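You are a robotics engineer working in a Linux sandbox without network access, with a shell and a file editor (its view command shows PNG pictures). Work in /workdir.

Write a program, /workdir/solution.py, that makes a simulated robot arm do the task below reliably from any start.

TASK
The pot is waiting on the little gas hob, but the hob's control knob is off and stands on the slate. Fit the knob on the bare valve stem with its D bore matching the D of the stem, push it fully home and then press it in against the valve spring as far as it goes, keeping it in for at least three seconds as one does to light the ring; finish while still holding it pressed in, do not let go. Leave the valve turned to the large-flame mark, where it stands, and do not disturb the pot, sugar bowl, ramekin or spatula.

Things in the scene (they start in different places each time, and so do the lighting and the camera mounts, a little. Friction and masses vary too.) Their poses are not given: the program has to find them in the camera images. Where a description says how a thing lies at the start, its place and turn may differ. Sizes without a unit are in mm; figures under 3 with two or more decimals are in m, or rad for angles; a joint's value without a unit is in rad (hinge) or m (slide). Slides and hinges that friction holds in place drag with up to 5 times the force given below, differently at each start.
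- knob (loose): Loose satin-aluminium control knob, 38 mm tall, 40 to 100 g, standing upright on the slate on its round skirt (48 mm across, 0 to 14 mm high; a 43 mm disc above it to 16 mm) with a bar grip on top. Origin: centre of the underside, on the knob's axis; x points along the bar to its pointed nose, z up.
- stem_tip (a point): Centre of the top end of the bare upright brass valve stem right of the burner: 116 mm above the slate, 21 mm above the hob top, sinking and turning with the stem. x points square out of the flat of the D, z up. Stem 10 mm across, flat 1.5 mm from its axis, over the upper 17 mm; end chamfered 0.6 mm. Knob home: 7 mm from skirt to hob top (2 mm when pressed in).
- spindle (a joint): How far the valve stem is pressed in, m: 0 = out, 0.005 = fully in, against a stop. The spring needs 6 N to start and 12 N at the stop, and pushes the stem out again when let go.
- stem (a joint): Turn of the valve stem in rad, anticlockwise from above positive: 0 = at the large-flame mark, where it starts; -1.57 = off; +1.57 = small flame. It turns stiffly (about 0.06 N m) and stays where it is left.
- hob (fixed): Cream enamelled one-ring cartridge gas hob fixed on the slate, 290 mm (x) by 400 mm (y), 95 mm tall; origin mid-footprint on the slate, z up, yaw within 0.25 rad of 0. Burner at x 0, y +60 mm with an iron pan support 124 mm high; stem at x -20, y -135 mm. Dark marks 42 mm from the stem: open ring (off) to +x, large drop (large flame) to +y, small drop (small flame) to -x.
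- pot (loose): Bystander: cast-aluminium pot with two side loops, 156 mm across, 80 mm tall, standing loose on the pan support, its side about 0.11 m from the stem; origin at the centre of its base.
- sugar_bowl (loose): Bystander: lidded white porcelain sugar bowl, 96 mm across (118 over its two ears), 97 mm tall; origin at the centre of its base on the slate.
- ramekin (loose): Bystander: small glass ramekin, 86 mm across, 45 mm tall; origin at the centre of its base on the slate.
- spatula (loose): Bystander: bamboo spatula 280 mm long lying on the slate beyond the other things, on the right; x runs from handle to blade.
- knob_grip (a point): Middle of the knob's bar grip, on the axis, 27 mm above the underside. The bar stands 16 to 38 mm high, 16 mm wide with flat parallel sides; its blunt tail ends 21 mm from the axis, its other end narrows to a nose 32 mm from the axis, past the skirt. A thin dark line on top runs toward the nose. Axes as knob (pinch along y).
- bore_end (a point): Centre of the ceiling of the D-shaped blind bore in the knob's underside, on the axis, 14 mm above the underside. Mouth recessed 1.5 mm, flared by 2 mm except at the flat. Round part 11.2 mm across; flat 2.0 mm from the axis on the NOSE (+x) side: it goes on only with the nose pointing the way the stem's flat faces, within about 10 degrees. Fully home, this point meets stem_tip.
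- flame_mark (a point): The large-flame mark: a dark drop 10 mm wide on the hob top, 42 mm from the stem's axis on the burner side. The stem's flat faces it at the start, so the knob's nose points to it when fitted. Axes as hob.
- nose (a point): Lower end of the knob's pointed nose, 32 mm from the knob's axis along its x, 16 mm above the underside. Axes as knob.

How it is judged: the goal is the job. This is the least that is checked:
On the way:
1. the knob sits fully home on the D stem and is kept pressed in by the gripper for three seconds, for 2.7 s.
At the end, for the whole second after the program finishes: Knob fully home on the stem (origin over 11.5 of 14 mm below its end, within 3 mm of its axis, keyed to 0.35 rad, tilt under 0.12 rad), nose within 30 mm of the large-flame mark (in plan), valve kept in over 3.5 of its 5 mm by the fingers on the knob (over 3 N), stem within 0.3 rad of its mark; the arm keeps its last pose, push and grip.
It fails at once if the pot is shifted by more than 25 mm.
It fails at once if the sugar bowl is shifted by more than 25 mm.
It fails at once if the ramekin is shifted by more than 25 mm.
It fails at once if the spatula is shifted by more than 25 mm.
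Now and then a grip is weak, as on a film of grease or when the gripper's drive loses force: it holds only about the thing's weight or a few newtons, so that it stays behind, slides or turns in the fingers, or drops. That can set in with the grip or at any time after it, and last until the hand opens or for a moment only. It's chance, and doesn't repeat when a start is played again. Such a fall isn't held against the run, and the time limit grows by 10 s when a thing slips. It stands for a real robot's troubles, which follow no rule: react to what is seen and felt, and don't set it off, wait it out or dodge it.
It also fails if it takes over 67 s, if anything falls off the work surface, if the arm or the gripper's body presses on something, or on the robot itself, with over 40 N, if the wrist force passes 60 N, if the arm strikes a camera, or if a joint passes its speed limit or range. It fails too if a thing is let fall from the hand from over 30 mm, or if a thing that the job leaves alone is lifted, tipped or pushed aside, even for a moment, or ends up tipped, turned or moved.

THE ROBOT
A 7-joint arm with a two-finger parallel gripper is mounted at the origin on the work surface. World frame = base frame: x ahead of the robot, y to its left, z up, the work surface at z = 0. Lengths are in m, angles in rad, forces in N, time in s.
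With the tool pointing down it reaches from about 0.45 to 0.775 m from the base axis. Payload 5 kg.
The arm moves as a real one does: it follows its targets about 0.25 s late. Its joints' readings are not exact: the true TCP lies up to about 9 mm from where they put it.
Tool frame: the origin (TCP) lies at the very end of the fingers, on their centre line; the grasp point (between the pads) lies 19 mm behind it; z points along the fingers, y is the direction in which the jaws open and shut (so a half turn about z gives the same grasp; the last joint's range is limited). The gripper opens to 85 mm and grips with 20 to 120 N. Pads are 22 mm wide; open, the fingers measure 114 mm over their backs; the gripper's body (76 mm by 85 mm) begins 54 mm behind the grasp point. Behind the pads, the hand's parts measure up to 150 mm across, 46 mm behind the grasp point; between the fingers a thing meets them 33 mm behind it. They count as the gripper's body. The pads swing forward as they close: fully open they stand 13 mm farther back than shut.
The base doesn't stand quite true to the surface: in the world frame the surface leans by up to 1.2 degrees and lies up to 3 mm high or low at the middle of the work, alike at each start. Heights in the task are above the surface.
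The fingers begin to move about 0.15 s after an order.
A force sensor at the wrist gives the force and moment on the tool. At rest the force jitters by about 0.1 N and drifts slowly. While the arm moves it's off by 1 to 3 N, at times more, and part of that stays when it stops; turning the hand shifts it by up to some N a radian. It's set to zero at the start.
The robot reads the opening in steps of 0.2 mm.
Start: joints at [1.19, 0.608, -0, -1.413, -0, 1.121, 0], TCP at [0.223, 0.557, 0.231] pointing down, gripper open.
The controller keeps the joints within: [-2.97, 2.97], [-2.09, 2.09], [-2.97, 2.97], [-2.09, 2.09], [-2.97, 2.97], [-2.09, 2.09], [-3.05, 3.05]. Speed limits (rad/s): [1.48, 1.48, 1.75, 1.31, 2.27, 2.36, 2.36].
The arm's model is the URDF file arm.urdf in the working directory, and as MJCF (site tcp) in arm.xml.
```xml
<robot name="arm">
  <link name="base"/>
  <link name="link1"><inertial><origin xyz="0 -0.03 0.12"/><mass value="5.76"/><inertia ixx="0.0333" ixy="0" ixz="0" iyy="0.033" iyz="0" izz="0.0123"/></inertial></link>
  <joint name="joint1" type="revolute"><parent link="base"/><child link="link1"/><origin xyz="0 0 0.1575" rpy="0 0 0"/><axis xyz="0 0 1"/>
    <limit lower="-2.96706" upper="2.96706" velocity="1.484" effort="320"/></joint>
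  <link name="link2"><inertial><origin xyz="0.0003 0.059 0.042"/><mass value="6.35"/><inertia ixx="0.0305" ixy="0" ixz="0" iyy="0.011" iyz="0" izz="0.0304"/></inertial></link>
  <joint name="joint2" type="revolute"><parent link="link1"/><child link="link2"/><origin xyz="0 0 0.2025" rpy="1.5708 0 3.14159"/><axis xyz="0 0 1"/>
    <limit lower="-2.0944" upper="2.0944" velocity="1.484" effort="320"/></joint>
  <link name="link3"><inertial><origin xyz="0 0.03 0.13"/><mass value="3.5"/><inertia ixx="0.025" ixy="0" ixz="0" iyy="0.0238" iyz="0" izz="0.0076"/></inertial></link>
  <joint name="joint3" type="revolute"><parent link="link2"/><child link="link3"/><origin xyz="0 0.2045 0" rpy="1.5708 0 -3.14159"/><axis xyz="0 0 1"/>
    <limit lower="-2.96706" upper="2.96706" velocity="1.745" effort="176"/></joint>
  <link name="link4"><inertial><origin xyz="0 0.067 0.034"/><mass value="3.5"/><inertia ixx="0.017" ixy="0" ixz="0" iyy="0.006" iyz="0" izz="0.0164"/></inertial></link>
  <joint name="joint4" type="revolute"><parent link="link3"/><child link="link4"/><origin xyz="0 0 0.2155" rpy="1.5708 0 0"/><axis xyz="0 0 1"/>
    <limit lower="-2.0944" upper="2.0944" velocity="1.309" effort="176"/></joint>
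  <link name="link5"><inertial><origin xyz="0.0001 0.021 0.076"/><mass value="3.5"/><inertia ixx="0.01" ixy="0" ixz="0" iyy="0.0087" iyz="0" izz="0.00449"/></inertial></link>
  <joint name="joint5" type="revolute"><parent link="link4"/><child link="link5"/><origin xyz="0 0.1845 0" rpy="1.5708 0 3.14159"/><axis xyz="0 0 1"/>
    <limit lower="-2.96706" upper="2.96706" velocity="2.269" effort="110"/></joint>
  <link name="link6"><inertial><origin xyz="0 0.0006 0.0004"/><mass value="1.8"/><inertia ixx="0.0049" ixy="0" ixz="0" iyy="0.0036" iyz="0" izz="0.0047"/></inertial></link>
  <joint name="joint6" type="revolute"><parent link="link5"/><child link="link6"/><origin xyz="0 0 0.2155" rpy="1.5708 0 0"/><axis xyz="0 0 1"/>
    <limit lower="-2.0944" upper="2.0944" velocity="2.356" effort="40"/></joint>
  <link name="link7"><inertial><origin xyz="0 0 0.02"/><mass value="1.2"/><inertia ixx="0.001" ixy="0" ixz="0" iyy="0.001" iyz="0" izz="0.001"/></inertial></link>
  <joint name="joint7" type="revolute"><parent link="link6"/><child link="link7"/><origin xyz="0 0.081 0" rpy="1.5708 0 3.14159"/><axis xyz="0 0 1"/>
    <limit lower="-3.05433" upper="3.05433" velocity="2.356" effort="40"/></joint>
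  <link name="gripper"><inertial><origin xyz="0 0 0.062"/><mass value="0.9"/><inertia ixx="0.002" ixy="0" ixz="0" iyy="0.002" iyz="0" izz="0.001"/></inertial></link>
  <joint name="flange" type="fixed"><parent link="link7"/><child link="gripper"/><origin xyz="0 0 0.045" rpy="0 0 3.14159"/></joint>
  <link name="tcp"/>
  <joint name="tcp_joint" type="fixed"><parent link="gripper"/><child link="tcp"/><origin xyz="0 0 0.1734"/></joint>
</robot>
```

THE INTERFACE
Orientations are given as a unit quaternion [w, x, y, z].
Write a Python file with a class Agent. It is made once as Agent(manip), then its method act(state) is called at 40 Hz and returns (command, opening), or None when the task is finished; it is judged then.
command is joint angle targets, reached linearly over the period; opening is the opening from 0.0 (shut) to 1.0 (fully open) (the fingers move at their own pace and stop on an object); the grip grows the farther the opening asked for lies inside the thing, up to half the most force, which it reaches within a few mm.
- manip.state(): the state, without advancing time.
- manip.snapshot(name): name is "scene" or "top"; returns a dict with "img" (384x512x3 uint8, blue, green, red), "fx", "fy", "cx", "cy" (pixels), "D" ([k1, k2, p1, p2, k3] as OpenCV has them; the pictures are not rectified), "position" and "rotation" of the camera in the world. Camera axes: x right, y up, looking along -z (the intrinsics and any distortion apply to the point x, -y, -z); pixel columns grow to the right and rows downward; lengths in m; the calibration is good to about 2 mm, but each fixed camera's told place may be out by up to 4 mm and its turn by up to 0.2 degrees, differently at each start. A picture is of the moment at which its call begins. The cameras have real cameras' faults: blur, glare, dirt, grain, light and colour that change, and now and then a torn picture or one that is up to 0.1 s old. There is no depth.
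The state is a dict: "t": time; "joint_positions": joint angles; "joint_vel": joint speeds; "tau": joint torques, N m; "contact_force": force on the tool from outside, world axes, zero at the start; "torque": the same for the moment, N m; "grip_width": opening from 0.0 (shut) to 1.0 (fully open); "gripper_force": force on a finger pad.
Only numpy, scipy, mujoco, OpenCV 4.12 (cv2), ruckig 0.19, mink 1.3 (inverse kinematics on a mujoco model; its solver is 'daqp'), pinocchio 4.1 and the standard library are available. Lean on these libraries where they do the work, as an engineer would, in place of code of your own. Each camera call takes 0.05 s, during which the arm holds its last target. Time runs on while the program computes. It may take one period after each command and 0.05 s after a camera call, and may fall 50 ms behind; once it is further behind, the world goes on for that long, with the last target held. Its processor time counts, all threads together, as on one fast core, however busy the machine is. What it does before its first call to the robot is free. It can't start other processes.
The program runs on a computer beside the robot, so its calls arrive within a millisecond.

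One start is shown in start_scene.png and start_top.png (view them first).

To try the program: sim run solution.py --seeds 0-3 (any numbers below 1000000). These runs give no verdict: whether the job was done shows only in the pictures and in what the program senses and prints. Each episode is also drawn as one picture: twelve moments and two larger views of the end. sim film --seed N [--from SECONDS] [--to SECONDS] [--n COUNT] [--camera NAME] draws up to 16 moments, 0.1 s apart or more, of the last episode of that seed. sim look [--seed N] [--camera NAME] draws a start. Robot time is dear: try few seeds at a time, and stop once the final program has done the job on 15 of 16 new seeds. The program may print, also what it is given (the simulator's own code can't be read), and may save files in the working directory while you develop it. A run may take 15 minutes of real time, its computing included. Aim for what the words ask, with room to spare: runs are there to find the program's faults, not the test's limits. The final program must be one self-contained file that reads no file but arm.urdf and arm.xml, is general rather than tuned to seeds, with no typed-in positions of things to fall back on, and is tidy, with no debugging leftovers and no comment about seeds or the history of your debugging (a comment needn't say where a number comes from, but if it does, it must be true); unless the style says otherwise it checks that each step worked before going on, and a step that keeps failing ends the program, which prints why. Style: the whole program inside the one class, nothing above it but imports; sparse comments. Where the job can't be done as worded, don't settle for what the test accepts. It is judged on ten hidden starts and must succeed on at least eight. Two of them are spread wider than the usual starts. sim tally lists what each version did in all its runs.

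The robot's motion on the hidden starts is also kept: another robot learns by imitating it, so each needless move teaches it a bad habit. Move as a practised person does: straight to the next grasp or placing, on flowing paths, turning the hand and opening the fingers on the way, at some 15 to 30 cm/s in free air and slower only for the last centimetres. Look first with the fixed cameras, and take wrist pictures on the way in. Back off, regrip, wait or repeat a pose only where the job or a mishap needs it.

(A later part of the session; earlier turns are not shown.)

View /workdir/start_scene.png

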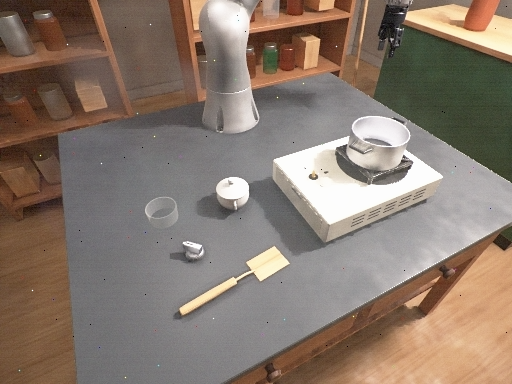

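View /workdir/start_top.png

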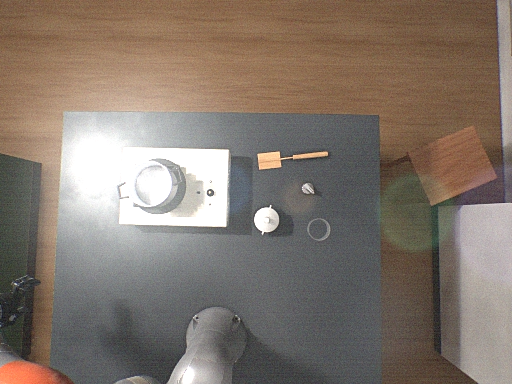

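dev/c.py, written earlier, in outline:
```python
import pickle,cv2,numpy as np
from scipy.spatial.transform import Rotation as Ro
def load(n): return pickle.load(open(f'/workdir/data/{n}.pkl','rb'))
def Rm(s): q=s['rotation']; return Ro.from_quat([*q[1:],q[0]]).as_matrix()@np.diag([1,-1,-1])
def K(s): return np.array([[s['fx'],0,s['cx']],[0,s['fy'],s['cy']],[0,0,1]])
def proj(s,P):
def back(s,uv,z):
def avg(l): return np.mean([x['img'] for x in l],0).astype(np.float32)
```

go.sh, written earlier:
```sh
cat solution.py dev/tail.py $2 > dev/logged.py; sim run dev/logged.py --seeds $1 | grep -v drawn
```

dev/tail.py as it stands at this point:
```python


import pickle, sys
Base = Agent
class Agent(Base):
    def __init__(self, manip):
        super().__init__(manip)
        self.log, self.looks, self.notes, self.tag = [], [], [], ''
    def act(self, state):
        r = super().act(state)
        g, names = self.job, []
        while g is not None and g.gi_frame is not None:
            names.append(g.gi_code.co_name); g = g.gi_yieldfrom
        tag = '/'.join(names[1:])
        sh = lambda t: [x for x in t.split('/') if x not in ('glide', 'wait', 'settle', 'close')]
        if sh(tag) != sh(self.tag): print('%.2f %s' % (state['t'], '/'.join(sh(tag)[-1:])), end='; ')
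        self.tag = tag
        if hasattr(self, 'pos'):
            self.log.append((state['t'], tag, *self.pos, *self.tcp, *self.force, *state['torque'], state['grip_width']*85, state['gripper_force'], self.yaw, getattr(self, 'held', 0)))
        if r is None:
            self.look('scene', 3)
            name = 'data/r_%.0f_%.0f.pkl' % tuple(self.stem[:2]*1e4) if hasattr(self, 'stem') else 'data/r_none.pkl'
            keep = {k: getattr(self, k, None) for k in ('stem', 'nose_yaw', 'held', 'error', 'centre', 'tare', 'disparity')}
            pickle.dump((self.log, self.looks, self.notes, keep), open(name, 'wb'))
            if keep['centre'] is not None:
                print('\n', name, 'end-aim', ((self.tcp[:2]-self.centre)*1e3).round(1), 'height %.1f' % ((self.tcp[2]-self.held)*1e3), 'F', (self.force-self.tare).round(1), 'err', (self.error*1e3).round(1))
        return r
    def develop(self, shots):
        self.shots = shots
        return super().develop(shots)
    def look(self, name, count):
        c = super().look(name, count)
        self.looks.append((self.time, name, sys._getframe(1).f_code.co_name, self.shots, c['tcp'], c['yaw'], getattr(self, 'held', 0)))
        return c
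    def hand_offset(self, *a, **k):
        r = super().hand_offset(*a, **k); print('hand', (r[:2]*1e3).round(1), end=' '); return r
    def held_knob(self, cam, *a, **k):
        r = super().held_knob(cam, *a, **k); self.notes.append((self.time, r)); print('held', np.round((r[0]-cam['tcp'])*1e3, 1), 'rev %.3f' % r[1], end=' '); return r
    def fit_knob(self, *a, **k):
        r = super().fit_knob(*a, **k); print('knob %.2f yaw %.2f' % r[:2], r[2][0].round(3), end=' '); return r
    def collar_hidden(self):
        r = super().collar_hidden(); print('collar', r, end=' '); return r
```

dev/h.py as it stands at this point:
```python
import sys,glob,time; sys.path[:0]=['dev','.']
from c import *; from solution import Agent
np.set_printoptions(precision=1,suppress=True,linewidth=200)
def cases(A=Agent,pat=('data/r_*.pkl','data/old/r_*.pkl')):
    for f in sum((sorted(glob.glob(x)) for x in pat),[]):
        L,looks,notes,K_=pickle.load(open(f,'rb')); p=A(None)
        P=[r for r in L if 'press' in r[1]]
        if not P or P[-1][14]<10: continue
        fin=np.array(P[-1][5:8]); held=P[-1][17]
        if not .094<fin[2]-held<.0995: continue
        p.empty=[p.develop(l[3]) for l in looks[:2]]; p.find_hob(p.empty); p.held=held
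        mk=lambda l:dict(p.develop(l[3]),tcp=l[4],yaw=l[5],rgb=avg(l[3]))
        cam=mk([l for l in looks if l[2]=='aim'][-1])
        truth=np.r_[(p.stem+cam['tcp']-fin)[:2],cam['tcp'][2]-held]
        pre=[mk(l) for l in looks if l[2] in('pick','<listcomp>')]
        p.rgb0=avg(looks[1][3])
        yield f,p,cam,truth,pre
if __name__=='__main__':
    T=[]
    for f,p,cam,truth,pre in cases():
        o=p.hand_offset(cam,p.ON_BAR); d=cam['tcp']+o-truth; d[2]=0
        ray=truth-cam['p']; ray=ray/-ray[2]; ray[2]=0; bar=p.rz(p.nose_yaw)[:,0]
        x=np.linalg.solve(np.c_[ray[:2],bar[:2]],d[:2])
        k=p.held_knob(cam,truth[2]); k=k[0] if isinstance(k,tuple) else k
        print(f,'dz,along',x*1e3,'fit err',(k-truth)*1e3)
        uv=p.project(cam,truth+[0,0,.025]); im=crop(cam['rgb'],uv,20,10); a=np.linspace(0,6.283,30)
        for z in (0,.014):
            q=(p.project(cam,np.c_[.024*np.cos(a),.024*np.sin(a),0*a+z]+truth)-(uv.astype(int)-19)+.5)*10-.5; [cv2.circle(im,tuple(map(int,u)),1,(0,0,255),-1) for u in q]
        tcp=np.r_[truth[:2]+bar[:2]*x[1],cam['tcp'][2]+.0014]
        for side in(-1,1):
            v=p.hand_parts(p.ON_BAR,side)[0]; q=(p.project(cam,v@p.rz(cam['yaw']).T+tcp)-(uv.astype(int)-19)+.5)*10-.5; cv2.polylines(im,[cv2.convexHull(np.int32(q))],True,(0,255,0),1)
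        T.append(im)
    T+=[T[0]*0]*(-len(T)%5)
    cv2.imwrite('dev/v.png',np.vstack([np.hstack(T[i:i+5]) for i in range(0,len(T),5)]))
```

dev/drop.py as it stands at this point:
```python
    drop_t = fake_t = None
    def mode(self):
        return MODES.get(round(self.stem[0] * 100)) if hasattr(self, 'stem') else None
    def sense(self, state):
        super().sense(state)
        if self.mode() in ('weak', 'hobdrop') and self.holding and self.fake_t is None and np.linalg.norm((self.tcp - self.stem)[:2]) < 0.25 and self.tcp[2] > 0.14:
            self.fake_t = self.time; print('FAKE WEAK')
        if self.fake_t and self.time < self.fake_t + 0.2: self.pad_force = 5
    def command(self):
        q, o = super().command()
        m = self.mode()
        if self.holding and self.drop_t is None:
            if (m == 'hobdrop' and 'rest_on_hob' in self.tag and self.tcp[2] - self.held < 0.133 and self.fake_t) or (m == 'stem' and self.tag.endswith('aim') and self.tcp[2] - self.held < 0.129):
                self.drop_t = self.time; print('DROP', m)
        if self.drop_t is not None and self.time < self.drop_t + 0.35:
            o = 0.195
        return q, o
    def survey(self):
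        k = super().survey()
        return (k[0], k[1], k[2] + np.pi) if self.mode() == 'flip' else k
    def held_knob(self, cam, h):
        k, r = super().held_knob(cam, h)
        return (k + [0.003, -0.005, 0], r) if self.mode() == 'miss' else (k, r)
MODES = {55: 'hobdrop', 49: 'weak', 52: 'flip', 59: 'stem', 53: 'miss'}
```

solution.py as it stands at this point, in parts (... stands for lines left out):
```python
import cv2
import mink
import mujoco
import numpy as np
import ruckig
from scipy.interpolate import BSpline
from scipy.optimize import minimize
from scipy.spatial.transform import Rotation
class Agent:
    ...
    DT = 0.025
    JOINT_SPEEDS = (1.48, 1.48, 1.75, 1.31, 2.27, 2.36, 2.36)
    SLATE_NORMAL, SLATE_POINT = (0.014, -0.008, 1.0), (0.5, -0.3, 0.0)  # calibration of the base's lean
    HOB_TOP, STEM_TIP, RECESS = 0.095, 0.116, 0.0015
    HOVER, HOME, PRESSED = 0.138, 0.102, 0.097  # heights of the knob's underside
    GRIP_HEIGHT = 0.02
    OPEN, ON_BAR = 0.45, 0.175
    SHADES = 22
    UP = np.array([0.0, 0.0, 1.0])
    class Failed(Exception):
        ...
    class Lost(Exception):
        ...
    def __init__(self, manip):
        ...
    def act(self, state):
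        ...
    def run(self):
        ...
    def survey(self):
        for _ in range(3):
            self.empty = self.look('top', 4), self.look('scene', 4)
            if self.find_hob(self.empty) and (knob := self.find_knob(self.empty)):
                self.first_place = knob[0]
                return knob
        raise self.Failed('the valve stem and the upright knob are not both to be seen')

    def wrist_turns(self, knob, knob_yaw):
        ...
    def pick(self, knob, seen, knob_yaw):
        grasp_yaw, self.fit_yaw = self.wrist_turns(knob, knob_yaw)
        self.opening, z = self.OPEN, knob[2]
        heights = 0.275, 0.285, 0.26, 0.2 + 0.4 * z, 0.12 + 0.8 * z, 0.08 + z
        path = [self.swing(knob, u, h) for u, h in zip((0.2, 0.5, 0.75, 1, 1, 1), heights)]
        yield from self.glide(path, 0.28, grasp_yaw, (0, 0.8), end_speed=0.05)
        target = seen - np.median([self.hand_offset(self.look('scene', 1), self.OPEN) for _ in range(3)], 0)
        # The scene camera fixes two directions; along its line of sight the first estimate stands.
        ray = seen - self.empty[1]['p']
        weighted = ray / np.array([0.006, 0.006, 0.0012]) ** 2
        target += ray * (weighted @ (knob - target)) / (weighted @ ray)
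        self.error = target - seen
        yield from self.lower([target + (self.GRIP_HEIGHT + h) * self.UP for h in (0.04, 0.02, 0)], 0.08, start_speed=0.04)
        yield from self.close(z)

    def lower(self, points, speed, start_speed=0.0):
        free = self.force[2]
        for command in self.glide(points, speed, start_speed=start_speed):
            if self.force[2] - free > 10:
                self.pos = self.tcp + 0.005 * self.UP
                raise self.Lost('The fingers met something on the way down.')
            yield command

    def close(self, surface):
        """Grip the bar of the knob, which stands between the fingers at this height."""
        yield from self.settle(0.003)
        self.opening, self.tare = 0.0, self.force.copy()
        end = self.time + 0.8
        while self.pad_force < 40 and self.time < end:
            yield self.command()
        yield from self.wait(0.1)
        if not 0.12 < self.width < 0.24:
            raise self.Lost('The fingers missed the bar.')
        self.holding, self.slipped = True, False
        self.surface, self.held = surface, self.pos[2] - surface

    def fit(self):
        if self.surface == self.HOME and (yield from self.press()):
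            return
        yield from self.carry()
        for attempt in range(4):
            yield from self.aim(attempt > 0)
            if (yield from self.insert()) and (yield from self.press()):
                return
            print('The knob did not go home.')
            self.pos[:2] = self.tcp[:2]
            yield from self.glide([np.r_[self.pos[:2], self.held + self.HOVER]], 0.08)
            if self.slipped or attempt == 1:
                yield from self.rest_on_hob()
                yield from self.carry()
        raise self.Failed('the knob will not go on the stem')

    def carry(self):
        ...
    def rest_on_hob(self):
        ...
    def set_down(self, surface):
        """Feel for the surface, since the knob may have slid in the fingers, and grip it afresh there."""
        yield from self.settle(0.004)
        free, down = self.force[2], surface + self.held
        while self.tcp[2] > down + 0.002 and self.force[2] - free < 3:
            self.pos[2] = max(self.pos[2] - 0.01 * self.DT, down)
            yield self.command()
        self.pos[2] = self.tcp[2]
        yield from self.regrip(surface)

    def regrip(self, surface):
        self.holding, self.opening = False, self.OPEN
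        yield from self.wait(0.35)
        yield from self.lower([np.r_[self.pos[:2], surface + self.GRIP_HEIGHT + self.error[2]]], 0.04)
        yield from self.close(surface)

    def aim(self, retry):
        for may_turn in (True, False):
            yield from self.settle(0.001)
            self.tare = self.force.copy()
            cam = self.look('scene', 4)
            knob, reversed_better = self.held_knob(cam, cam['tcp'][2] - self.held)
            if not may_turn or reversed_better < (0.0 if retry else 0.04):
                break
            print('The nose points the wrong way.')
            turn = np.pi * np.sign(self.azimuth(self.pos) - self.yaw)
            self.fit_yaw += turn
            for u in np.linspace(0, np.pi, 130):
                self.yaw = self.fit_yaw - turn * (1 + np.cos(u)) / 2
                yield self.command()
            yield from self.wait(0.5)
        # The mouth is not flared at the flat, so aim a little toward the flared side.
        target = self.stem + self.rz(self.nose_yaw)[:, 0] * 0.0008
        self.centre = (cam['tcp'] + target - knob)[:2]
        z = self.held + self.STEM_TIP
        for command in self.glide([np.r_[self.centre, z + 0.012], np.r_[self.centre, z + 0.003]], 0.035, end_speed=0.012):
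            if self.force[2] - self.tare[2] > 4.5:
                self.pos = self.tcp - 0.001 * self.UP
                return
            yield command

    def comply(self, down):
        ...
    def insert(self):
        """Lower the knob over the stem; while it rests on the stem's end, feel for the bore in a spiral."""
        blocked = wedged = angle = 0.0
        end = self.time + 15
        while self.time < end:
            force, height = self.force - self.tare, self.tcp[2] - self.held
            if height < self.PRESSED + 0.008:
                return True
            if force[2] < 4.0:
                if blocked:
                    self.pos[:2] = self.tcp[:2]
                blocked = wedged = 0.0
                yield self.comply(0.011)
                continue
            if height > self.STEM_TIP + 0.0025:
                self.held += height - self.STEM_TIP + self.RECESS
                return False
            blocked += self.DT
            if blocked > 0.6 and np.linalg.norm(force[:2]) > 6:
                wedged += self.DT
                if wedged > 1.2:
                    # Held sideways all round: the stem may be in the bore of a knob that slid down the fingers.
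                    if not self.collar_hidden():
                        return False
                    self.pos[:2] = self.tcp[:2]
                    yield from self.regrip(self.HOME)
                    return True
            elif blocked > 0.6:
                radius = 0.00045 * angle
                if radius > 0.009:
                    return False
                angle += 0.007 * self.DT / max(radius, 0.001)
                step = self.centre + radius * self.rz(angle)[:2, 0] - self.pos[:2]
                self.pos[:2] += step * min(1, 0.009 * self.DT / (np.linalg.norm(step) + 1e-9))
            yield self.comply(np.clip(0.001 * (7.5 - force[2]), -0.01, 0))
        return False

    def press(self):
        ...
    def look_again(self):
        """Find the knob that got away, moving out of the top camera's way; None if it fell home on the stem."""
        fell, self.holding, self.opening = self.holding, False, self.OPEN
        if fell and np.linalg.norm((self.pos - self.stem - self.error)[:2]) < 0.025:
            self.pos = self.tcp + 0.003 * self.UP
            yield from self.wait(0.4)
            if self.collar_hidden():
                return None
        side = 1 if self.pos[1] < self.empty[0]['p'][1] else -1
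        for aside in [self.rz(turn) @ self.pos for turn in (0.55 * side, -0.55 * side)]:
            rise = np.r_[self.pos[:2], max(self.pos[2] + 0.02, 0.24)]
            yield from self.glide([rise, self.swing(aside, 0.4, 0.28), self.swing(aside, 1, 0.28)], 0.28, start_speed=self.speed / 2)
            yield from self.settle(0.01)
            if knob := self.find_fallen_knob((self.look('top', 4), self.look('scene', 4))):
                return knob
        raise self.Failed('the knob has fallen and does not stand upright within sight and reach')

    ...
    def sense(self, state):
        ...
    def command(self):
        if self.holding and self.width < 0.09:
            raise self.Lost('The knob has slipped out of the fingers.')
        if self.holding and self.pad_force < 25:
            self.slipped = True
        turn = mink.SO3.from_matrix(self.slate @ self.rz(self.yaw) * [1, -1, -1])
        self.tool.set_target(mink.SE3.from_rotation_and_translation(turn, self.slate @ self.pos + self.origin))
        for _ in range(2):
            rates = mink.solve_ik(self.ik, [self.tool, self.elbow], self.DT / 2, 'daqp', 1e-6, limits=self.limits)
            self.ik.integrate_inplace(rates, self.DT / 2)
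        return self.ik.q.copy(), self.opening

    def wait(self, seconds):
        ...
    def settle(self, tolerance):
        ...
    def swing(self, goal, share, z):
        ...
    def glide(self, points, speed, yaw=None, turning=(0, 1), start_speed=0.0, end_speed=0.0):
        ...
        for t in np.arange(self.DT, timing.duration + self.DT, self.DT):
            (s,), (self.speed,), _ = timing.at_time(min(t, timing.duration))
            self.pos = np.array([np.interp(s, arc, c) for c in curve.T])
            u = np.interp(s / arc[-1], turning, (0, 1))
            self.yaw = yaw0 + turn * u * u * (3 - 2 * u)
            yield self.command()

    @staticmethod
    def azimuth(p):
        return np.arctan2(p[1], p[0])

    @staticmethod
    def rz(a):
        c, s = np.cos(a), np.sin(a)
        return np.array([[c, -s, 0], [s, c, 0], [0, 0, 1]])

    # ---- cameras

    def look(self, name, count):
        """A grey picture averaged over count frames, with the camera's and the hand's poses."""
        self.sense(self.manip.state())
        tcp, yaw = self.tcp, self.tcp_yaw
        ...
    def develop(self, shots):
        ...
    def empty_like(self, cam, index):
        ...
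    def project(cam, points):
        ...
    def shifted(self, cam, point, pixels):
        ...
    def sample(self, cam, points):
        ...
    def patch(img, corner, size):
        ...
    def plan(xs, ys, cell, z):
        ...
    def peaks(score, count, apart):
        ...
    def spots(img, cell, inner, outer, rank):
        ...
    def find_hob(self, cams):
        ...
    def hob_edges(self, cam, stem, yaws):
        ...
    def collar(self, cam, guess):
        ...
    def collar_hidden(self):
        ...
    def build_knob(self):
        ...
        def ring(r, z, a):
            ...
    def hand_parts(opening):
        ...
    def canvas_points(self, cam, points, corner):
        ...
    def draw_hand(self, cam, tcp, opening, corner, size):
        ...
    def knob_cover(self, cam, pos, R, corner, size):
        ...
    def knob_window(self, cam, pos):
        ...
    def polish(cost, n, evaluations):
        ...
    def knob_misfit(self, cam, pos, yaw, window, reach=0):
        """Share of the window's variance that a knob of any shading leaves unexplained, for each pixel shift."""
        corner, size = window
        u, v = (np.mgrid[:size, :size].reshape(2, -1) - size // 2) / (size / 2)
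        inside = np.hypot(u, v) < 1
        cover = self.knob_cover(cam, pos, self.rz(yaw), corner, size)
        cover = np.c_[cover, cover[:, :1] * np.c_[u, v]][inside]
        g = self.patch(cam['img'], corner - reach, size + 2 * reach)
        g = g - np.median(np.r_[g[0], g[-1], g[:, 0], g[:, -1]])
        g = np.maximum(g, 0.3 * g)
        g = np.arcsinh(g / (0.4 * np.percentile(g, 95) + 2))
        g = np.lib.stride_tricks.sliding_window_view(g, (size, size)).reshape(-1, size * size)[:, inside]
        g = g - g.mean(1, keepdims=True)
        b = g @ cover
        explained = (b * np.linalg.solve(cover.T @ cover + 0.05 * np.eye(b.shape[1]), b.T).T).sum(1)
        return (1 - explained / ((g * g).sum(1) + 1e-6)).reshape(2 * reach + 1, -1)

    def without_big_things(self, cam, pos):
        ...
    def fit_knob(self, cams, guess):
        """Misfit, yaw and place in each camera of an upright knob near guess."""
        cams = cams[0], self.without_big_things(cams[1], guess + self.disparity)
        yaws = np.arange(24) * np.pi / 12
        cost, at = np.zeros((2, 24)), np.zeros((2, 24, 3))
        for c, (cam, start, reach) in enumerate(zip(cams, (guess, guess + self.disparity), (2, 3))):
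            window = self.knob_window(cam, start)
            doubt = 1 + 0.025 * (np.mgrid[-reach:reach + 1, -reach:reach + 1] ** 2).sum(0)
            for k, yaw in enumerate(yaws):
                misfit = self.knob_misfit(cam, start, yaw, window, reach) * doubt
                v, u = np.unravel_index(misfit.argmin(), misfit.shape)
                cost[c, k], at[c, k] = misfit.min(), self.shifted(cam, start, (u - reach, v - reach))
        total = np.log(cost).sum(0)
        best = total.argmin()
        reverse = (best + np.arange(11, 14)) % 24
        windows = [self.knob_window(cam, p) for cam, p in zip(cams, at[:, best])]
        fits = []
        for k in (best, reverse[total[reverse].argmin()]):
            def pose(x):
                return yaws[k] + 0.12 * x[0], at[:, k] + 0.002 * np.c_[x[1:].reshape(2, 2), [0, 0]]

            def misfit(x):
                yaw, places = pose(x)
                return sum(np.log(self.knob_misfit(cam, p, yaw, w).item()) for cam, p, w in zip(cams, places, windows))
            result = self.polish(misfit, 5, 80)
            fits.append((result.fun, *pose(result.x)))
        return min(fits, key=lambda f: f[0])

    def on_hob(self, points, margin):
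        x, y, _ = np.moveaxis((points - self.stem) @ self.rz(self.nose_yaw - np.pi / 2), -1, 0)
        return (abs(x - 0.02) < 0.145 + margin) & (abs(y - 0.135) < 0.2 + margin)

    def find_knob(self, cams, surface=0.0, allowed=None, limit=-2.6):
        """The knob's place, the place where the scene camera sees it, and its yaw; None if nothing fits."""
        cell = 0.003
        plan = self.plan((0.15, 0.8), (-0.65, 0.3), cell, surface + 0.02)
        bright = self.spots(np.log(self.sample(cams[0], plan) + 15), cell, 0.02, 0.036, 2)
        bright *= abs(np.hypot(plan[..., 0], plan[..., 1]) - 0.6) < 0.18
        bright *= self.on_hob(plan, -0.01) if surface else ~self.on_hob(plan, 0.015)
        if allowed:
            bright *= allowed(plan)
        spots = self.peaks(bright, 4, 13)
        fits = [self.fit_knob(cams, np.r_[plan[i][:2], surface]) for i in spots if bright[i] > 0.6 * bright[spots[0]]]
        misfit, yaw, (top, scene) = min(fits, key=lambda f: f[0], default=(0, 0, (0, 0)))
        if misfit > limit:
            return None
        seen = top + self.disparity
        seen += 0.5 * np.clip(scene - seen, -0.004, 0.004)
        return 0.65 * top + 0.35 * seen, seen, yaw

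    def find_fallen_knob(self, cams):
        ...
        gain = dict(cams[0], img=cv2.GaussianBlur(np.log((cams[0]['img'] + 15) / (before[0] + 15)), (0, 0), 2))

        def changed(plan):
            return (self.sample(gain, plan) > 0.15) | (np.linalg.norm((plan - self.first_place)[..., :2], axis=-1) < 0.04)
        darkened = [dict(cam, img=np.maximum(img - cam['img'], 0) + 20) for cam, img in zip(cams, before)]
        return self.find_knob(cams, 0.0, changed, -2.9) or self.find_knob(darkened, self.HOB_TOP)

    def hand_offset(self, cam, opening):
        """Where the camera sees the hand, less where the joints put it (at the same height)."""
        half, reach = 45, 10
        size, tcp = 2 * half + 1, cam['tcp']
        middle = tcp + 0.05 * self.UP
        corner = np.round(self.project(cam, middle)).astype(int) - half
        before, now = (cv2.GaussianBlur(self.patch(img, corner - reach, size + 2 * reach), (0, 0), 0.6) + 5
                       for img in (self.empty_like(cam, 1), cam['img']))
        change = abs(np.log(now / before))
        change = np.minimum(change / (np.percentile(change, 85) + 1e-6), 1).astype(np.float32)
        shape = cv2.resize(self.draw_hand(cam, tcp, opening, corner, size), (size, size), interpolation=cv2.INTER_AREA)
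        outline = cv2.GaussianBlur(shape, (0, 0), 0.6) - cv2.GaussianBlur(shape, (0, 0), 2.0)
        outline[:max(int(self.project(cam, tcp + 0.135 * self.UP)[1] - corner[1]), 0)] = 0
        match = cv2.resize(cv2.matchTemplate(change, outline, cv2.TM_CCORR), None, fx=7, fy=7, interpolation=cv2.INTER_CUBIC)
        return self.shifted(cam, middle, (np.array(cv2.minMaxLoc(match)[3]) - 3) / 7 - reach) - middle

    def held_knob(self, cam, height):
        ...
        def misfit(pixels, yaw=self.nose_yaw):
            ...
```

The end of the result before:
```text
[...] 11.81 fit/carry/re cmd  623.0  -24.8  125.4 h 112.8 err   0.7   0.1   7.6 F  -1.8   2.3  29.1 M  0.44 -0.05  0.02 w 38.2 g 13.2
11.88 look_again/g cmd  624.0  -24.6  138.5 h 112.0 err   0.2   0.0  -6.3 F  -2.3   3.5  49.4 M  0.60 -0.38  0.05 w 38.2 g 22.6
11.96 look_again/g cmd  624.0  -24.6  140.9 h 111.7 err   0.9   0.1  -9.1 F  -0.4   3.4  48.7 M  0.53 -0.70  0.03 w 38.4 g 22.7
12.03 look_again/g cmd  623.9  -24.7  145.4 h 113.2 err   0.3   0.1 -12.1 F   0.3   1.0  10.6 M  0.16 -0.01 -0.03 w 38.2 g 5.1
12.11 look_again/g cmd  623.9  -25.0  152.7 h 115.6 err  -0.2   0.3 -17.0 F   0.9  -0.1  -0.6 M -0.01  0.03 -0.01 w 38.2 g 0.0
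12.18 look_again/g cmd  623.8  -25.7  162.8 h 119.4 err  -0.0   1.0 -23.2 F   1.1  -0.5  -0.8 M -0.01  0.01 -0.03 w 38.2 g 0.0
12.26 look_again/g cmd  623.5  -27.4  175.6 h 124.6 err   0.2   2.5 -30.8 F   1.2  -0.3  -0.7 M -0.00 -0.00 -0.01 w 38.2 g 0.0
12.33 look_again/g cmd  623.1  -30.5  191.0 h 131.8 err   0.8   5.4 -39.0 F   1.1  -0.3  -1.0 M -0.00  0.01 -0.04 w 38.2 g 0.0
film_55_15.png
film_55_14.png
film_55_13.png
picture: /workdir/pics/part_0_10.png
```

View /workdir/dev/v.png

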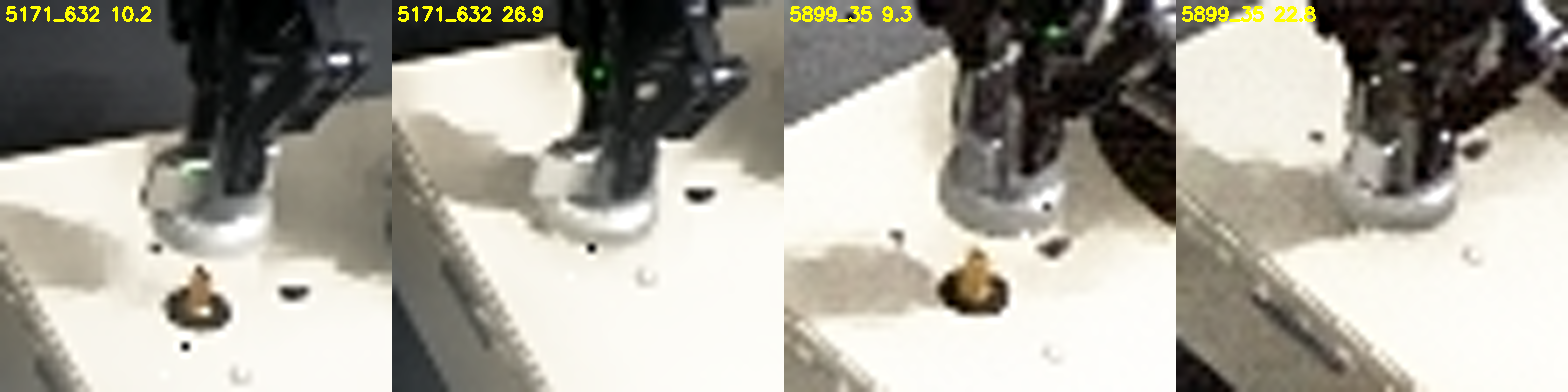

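```bash
cd /workdir; cat > dev/t7.py <<'E'
import sys; sys.path[:0]=['dev','.']
from c import *; from solution import Agent
T=[]
for f in sys.argv[1:]:
    L,looks,notes,K_=pickle.load(open(f,'rb')); p=Agent(None); p.empty=[p.develop(l[3]) for l in looks[:2]]; p.find_hob(p.empty)
    la=[l for l in looks if l[2]=='look_again']; P=p.stem+p.rz(p.nose_yaw)@[0,-.075,.02]; r=[]
    for l in la:
        cam=p.develop(l[3]); r.append(crop(avg(l[3]),p.project(cam,P),32,6))
    T.append(np.hstack(r))
cv2.imwrite('dev/v.png',np.vstack(T))
E
python dev/t7.py data/r_5540_-52.pkl data/r_5523_549.pkl
```

View /workdir/dev/v.png

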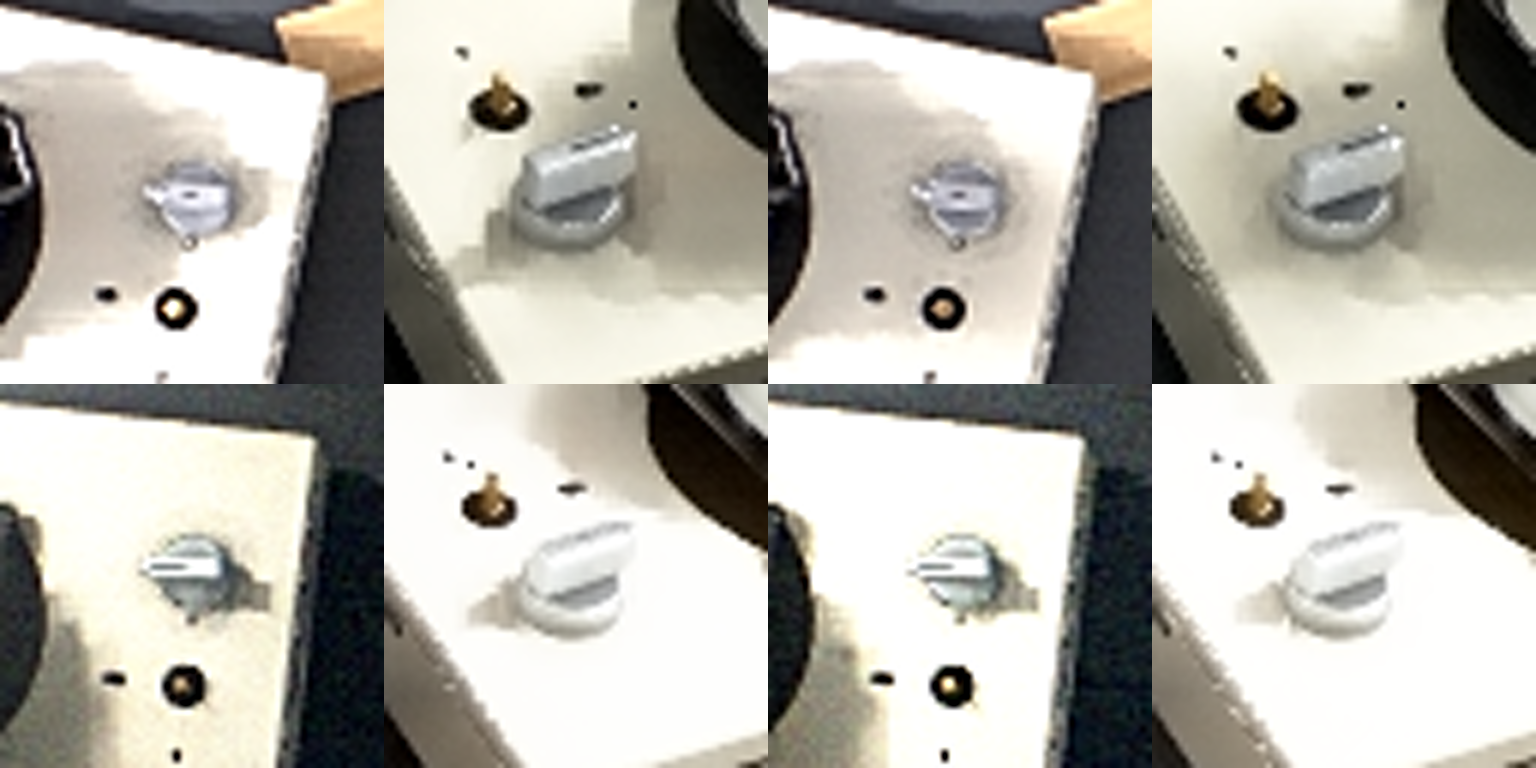

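```bash
cd /workdir; python - <<'E'
s=open('solution.py').read()
def rep(a,b):
    global s
    assert s.count(a)==1,(s.count(a),a)
    s=s.replace(a,b)
def block(a,b,new):
    global s
    i=s.index(a); j=s.index(b,i); s=s[:i]+new+s[j:]
block("        cover = np.c_[cover, cover[:, :1] * np.c_[u, v]]","        g = np.lib","""        cover = np.c_[cover, cover[:, :1] * np.c_[u, v]].astype(np.float32)
        g = self.patch(cam['img'], corner - reach, size + 2 * reach)
        if self.on_hob(pos, 0):
            cover, g = self.detail(cover.reshape(size, size, -1)).reshape(cover.shape), self.detail(g)
        else:
            g = g - np.median(np.r_[g[0], g[-1], g[:, 0], g[:, -1]])
            g = np.maximum(g, 0.3 * g)
        cover, g = cover[inside], np.arcsinh(g / (0.4 * np.percentile(g, 95) + 2))
""")
rep("""    @staticmethod
    def plan(""","""    @staticmethod
    def detail(img):
        return img - cv2.GaussianBlur(img, (0, 0), 2)

    @staticmethod
    def plan(""")
rep("        cams = cams[0], self.without_big_things(cams[1], guess + self.disparity)\n","        if not self.on_hob(guess, 0):\n            cams = cams[0], self.without_big_things(cams[1], guess + self.disparity)\n")
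rep("""            fits.append((result.fun, *pose(result.x)))
        return min(fits, key=lambda f: f[0])""","""            fits.append((result.fun, *pose(result.x)))
        return *min(fits, key=lambda f: f[0]), abs(fits[0][0] - fits[1][0])""")
rep('"""Misfit, yaw and place in each camera of an upright knob near guess."""','"""An upright knob near guess: misfit, yaw, place in each camera, and how much worse it fits reversed."""')
block("    def find_knob","    def hand_offset",'''    def knob_among(self, cams, plan, score, limit):
        """The knob's place, the place where the scene camera sees it, and its yaw; None if no likely spot fits."""
        score = score * (abs(np.hypot(plan[..., 0], plan[..., 1]) - 0.6) < 0.18)
        spots = self.peaks(score, 4, 13)
        fits = [self.fit_knob(cams, plan[i] - 0.02 * self.UP) for i in spots if score[i] > 0.6 * score[spots[0]]]
        if not fits or min(f[0] for f in fits) > limit:
            return None
        _, yaw, (top, scene), self.nose_surety = min(fits, key=lambda f: f[0])
        seen = top + self.disparity
        seen += 0.5 * np.clip(scene - seen, -0.004, 0.004)
        return 0.65 * top + 0.35 * seen, seen, yaw

    def knob_on_slate(self, cams):
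        """After the first look, only where the knob stood then or the slate has grown brighter."""
        plan = self.plan((0.15, 0.8), (-0.65, 0.3), 0.003, 0.02)
        now = np.log(self.sample(cams[0], plan) + 15)
        score = self.spots(now, 0.003, 0.02, 0.036, 2) * ~self.on_hob(plan, 0.015)
        if cams is self.empty:
            return self.knob_among(cams, plan, score, -2.6)
        before = np.log(self.sample(dict(cams[0], img=self.empty_like(cams[0], 0)), plan) + 15)
        new = cv2.GaussianBlur(now - before, (0, 0), 3) > 0.15
        return self.knob_among(cams, plan, score * (new | (np.linalg.norm(plan - self.first_place, axis=-1) < 0.045)), -2.9)

    def knob_on_hob(self, cams):
        """On the white top the knob shows only as fine detail that is new in both pictures."""
        plan = self.plan((0.15, 0.8), (-0.3, 0.3), 0.003, self.HOB_TOP + 0.02)
        cams = [dict(cam, img=cam['img'] - self.empty_like(cam, i)) for i, cam in enumerate(cams)]
        top, scene = (self.sample(dict(cam, img=cv2.GaussianBlur(np.minimum(abs(self.detail(cam['img'])), 15), (0, 0), 4)), p)
                      for cam, p in zip(cams, (plan, plan + self.disparity)))
        return self.knob_among(cams, plan, top * scene * self.on_hob(plan, -0.015), -1.4)

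''')
rep("(knob := self.find_knob(self.empty))","(knob := self.knob_on_slate(self.empty))")
rep("""            if knob := self.find_fallen_knob((self.look('top', 4), self.look('scene', 4))):
""","""            cams = self.look('top', 4), self.look('scene', 4)
            if knob := self.knob_on_slate(cams) or self.knob_on_hob(cams):
""")
# control
rep("yield from self.aim(attempt > 0)","yield from self.aim()")
rep("def aim(self, retry):","def aim(self):")
rep("reversed_better < (0.0 if retry else 0.04):","reversed_better < 0.01 + 0.12 * self.nose_surety:")
rep("""                    # Held sideways all round: the stem may be in the bore of a knob that slid down the fingers.
                    if not self.collar_hidden():
                        return False
""","""                    # Caught on the stem too high up: the knob either slid down the fingers or is the wrong way round.
                    if not (self.slipped and self.collar_hidden()):
                        self.nose_surety = 0.0
                        return False
""")
rep("self.pad_force < 25:","self.pad_force < 45:")
rep("self.pad_force < 40 and","self.pad_force < 50 and")
block("        yield from self.settle(0.004)\n        free, down","    def regrip",'''        try:
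            yield from self.settle(0.004)
            free, down = self.force[2], surface + self.held
            while self.tcp[2] > down + 0.002 and self.force[2] - free < 3:
                self.pos[2] = max(self.pos[2] - 0.01 * self.DT, down)
                yield self.command()
            self.pos[2] = self.tcp[2]
            yield from self.wait(0.1)
        except self.Lost:
            self.holding, self.opening = False, self.OPEN
            self.pos[2] = self.tcp[2] + 0.006
        yield from self.regrip(surface)

''')
rep("""        free = self.force[2]
        for command in self.glide(points, speed, start_speed=start_speed):
            if self.force[2] - free > 10:""","""        for command in self.glide(points, speed, start_speed=start_speed):
            if self.force[2] - self.tare[2] > 10:""")
rep("        self.error = target - seen\n","        self.error, self.tare = target - seen, self.force.copy()\n")
open('solution.py','w').write(s)
t=open('dev/tail.py').read()
t=t.replace("r[2][0].round(3), end","r[2][0].round(3), 'sure %.2f' % r[3], end")
open('dev/tail.py','w').write(t)
E
cat > dev/t8.py <<'E'
import sys,glob; sys.path[:0]=['dev','.']
from c import *; from solution import Agent
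class A(Agent):
    def fit_knob(s,*a):
        r=super().fit_knob(*a); print('   fit %.2f yaw %.2f'%r[:2],r[2].round(3).tolist(),'%.2f'%r[3]); return r
for f in glob.glob('data/r_*.pkl'):
    L,looks,notes,K_=pickle.load(open(f,'rb')); la=[l for l in looks if l[2]=='look_again']
    if not la: continue
    p=A(None); p.empty=[p.develop(l[3]) for l in looks[:2]]; p.find_hob(p.empty); p.first_place=p.knob_on_slate(p.empty)[0]
    print(f,p.nose_yaw,p.stem+p.rz(p.nose_yaw)@[0,-.075,0])
    for i in range(0,len(la),2):
        cams=[p.develop(l[3]) for l in la[i:i+2]]; print('slate',p.knob_on_slate(cams)); print('hob',p.knob_on_hob(cams))
E
OMP_NUM_THREADS=1 python dev/t8.py
```

```text
   fit -4.46 yaw 2.77 [[0.598, -0.206, 0.0], [0.592, -0.208, 0.0]] 0.85
data/r_5523_549.pkl 1.4547963267948962 [0.6267952 0.0462155 0.095    ]
   fit -2.18 yaw 2.69 [[0.48, -0.512, 0.0], [0.476, -0.507, 0.0]] 0.02
   fit -2.32 yaw 5.83 [[0.648, -0.335, 0.0], [0.645, -0.343, 0.0]] 0.02
slate None
   fit -0.69 yaw 1.63 [[0.63, 0.043, 0.095], [0.631, 0.038, 0.095]] 0.17
hob None
slate None
   fit -1.43 yaw 1.54 [[0.629, 0.047, 0.095], [0.621, 0.047, 0.095]] 0.19
hob (array([0.62683687, 0.04657811, 0.095     ]), array([0.62215925, 0.04636989, 0.095     ]), np.float64(1.5438357791137667))
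   fit -4.93 yaw 1.65 [[0.456, -0.413, 0.0], [0.459, -0.41, 0.0]] 0.84
data/r_5540_-52.pkl 1.3907963267948962 [ 0.62777441 -0.01858644  0.095     ]
   fit -2.61 yaw 5.74 [[0.538, -0.424, 0.0], [0.536, -0.421, 0.0]] 0.25
slate None
   fit -0.80 yaw 1.48 [[0.622, -0.024, 0.095], [0.627, -0.031, 0.095]] 0.50
hob None
slate None
   fit -1.08 yaw 1.50 [[0.624, -0.023, 0.095], [0.622, -0.018, 0.095]] 0.15
hob None
```

```bash
cd /workdir; sed -i 's/self.on_hob(plan, -0.015), -1.4)/self.on_hob(plan, -0.015), -0.7)/' solution.py
python - <<'E'
s=open('dev/drop.py').read()
s=s.replace("        return (k[0]","        if self.mode() == 'flip': self.nose_surety = 0.1\n        return (k[0]")
s=s.replace("self.tcp[2] - self.held < 0.133 and","self.tcp[2] - self.held < (0.133 if self.stem[1] < 0.02 else 0.148) and self.tcp[2] > self.pos[2] + 0.005 and")
open('dev/drop.py','w').write(s)
E
bash dev/go.sh 10,12,13 dev/drop.py
```

```text
seed 10: ran (23.16 s, 0.28 s of it while the program computed)
  peaks (forces smoothed over 0.04 s; joint_speed as a share of its limit): {'wrist_N': 28.05, 'joint_speed': 0.4}
  printed:
    knob -4.93 yaw 1.65 [ 0.456 -0.413  0.   ] sure 0.84 0.00 pick; hand [4.6 6.5] hand [5.  6.2] hand [5.  6.2] 5.73 lower; 6.88 pick; 7.43 carry; FAKE WEAK
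    The grip is weak.
    9.38 rest_on_hob; DROP hobdrop
    10.78 set_down; 11.21 regrip; 11.56 lower; 12.38 regrip; 12.88 carry; 14.03 aim; hand [ 0.5 12.3] 15.33 insert; 16.86 press; The knob is home and held pressed in.
    21.71 ; 
     data/r_5540_-52.pkl end-aim [-1.1  0.1] height 96.6 F [-0.  -0.1 22.6] err [-4.8 -6.2  0.2]
seed 12: ran (34.58 s, 0.28 s of it while the program computed)
  peaks (forces smoothed over 0.04 s; joint_speed as a share of its limit): {'wrist_N': 25.71, 'joint_speed': 0.64}
  printed:
    knob -4.62 yaw 4.31 [ 0.441 -0.286  0.   ] sure 1.04 0.00 pick; hand [7.8 3.7] hand [8.2 3.2] hand [8.4 3.6] 5.18 lower; 6.33 pick; 6.88 carry; 9.76 aim; hand [3.6 4.8] 11.03 insert; The knob did not go home.
    20.91 fit; 21.63 aim; hand [4.3 4.8] The nose points the wrong way.
    hand [6.1 4. ] 26.78 insert; 28.31 press; The knob is home and held pressed in.
    33.13 ; 
     data/r_5171_632.pkl end-aim [-0.  -0.3] height 97.2 F [ 0.2  0.2 22.4] err [-8.1 -3.6  0.2]
seed 13: ran (21.57 s, 0.24 s of it while the program computed)
  peaks (forces smoothed over 0.04 s; joint_speed as a share of its limit): {'wrist_N': 23.01, 'joint_speed': 0.6}
  printed:
    knob -4.46 yaw 2.77 [ 0.598 -0.206  0.   ] sure 0.85 0.00 pick; hand [1.3 6.8] hand [1.3 6.8] hand [1.3 6.9] 4.99 lower; 6.14 pick; 6.69 carry; FAKE WEAK
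    The grip is weak.
    7.92 rest_on_hob; DROP hobdrop
    9.24 set_down; 9.44 regrip; 9.79 lower; 10.67 regrip; 11.17 carry; 12.32 aim; hand [-1.9  7.6] 13.69 insert; 15.22 press; The knob is home and held pressed in.
    20.12 ; 
     data/r_5523_549.pkl end-aim [-0.7  0.5] height 96.5 F [-0.7 -0.  23.1] err [-1.3 -6.8  0.1]
3 run
```

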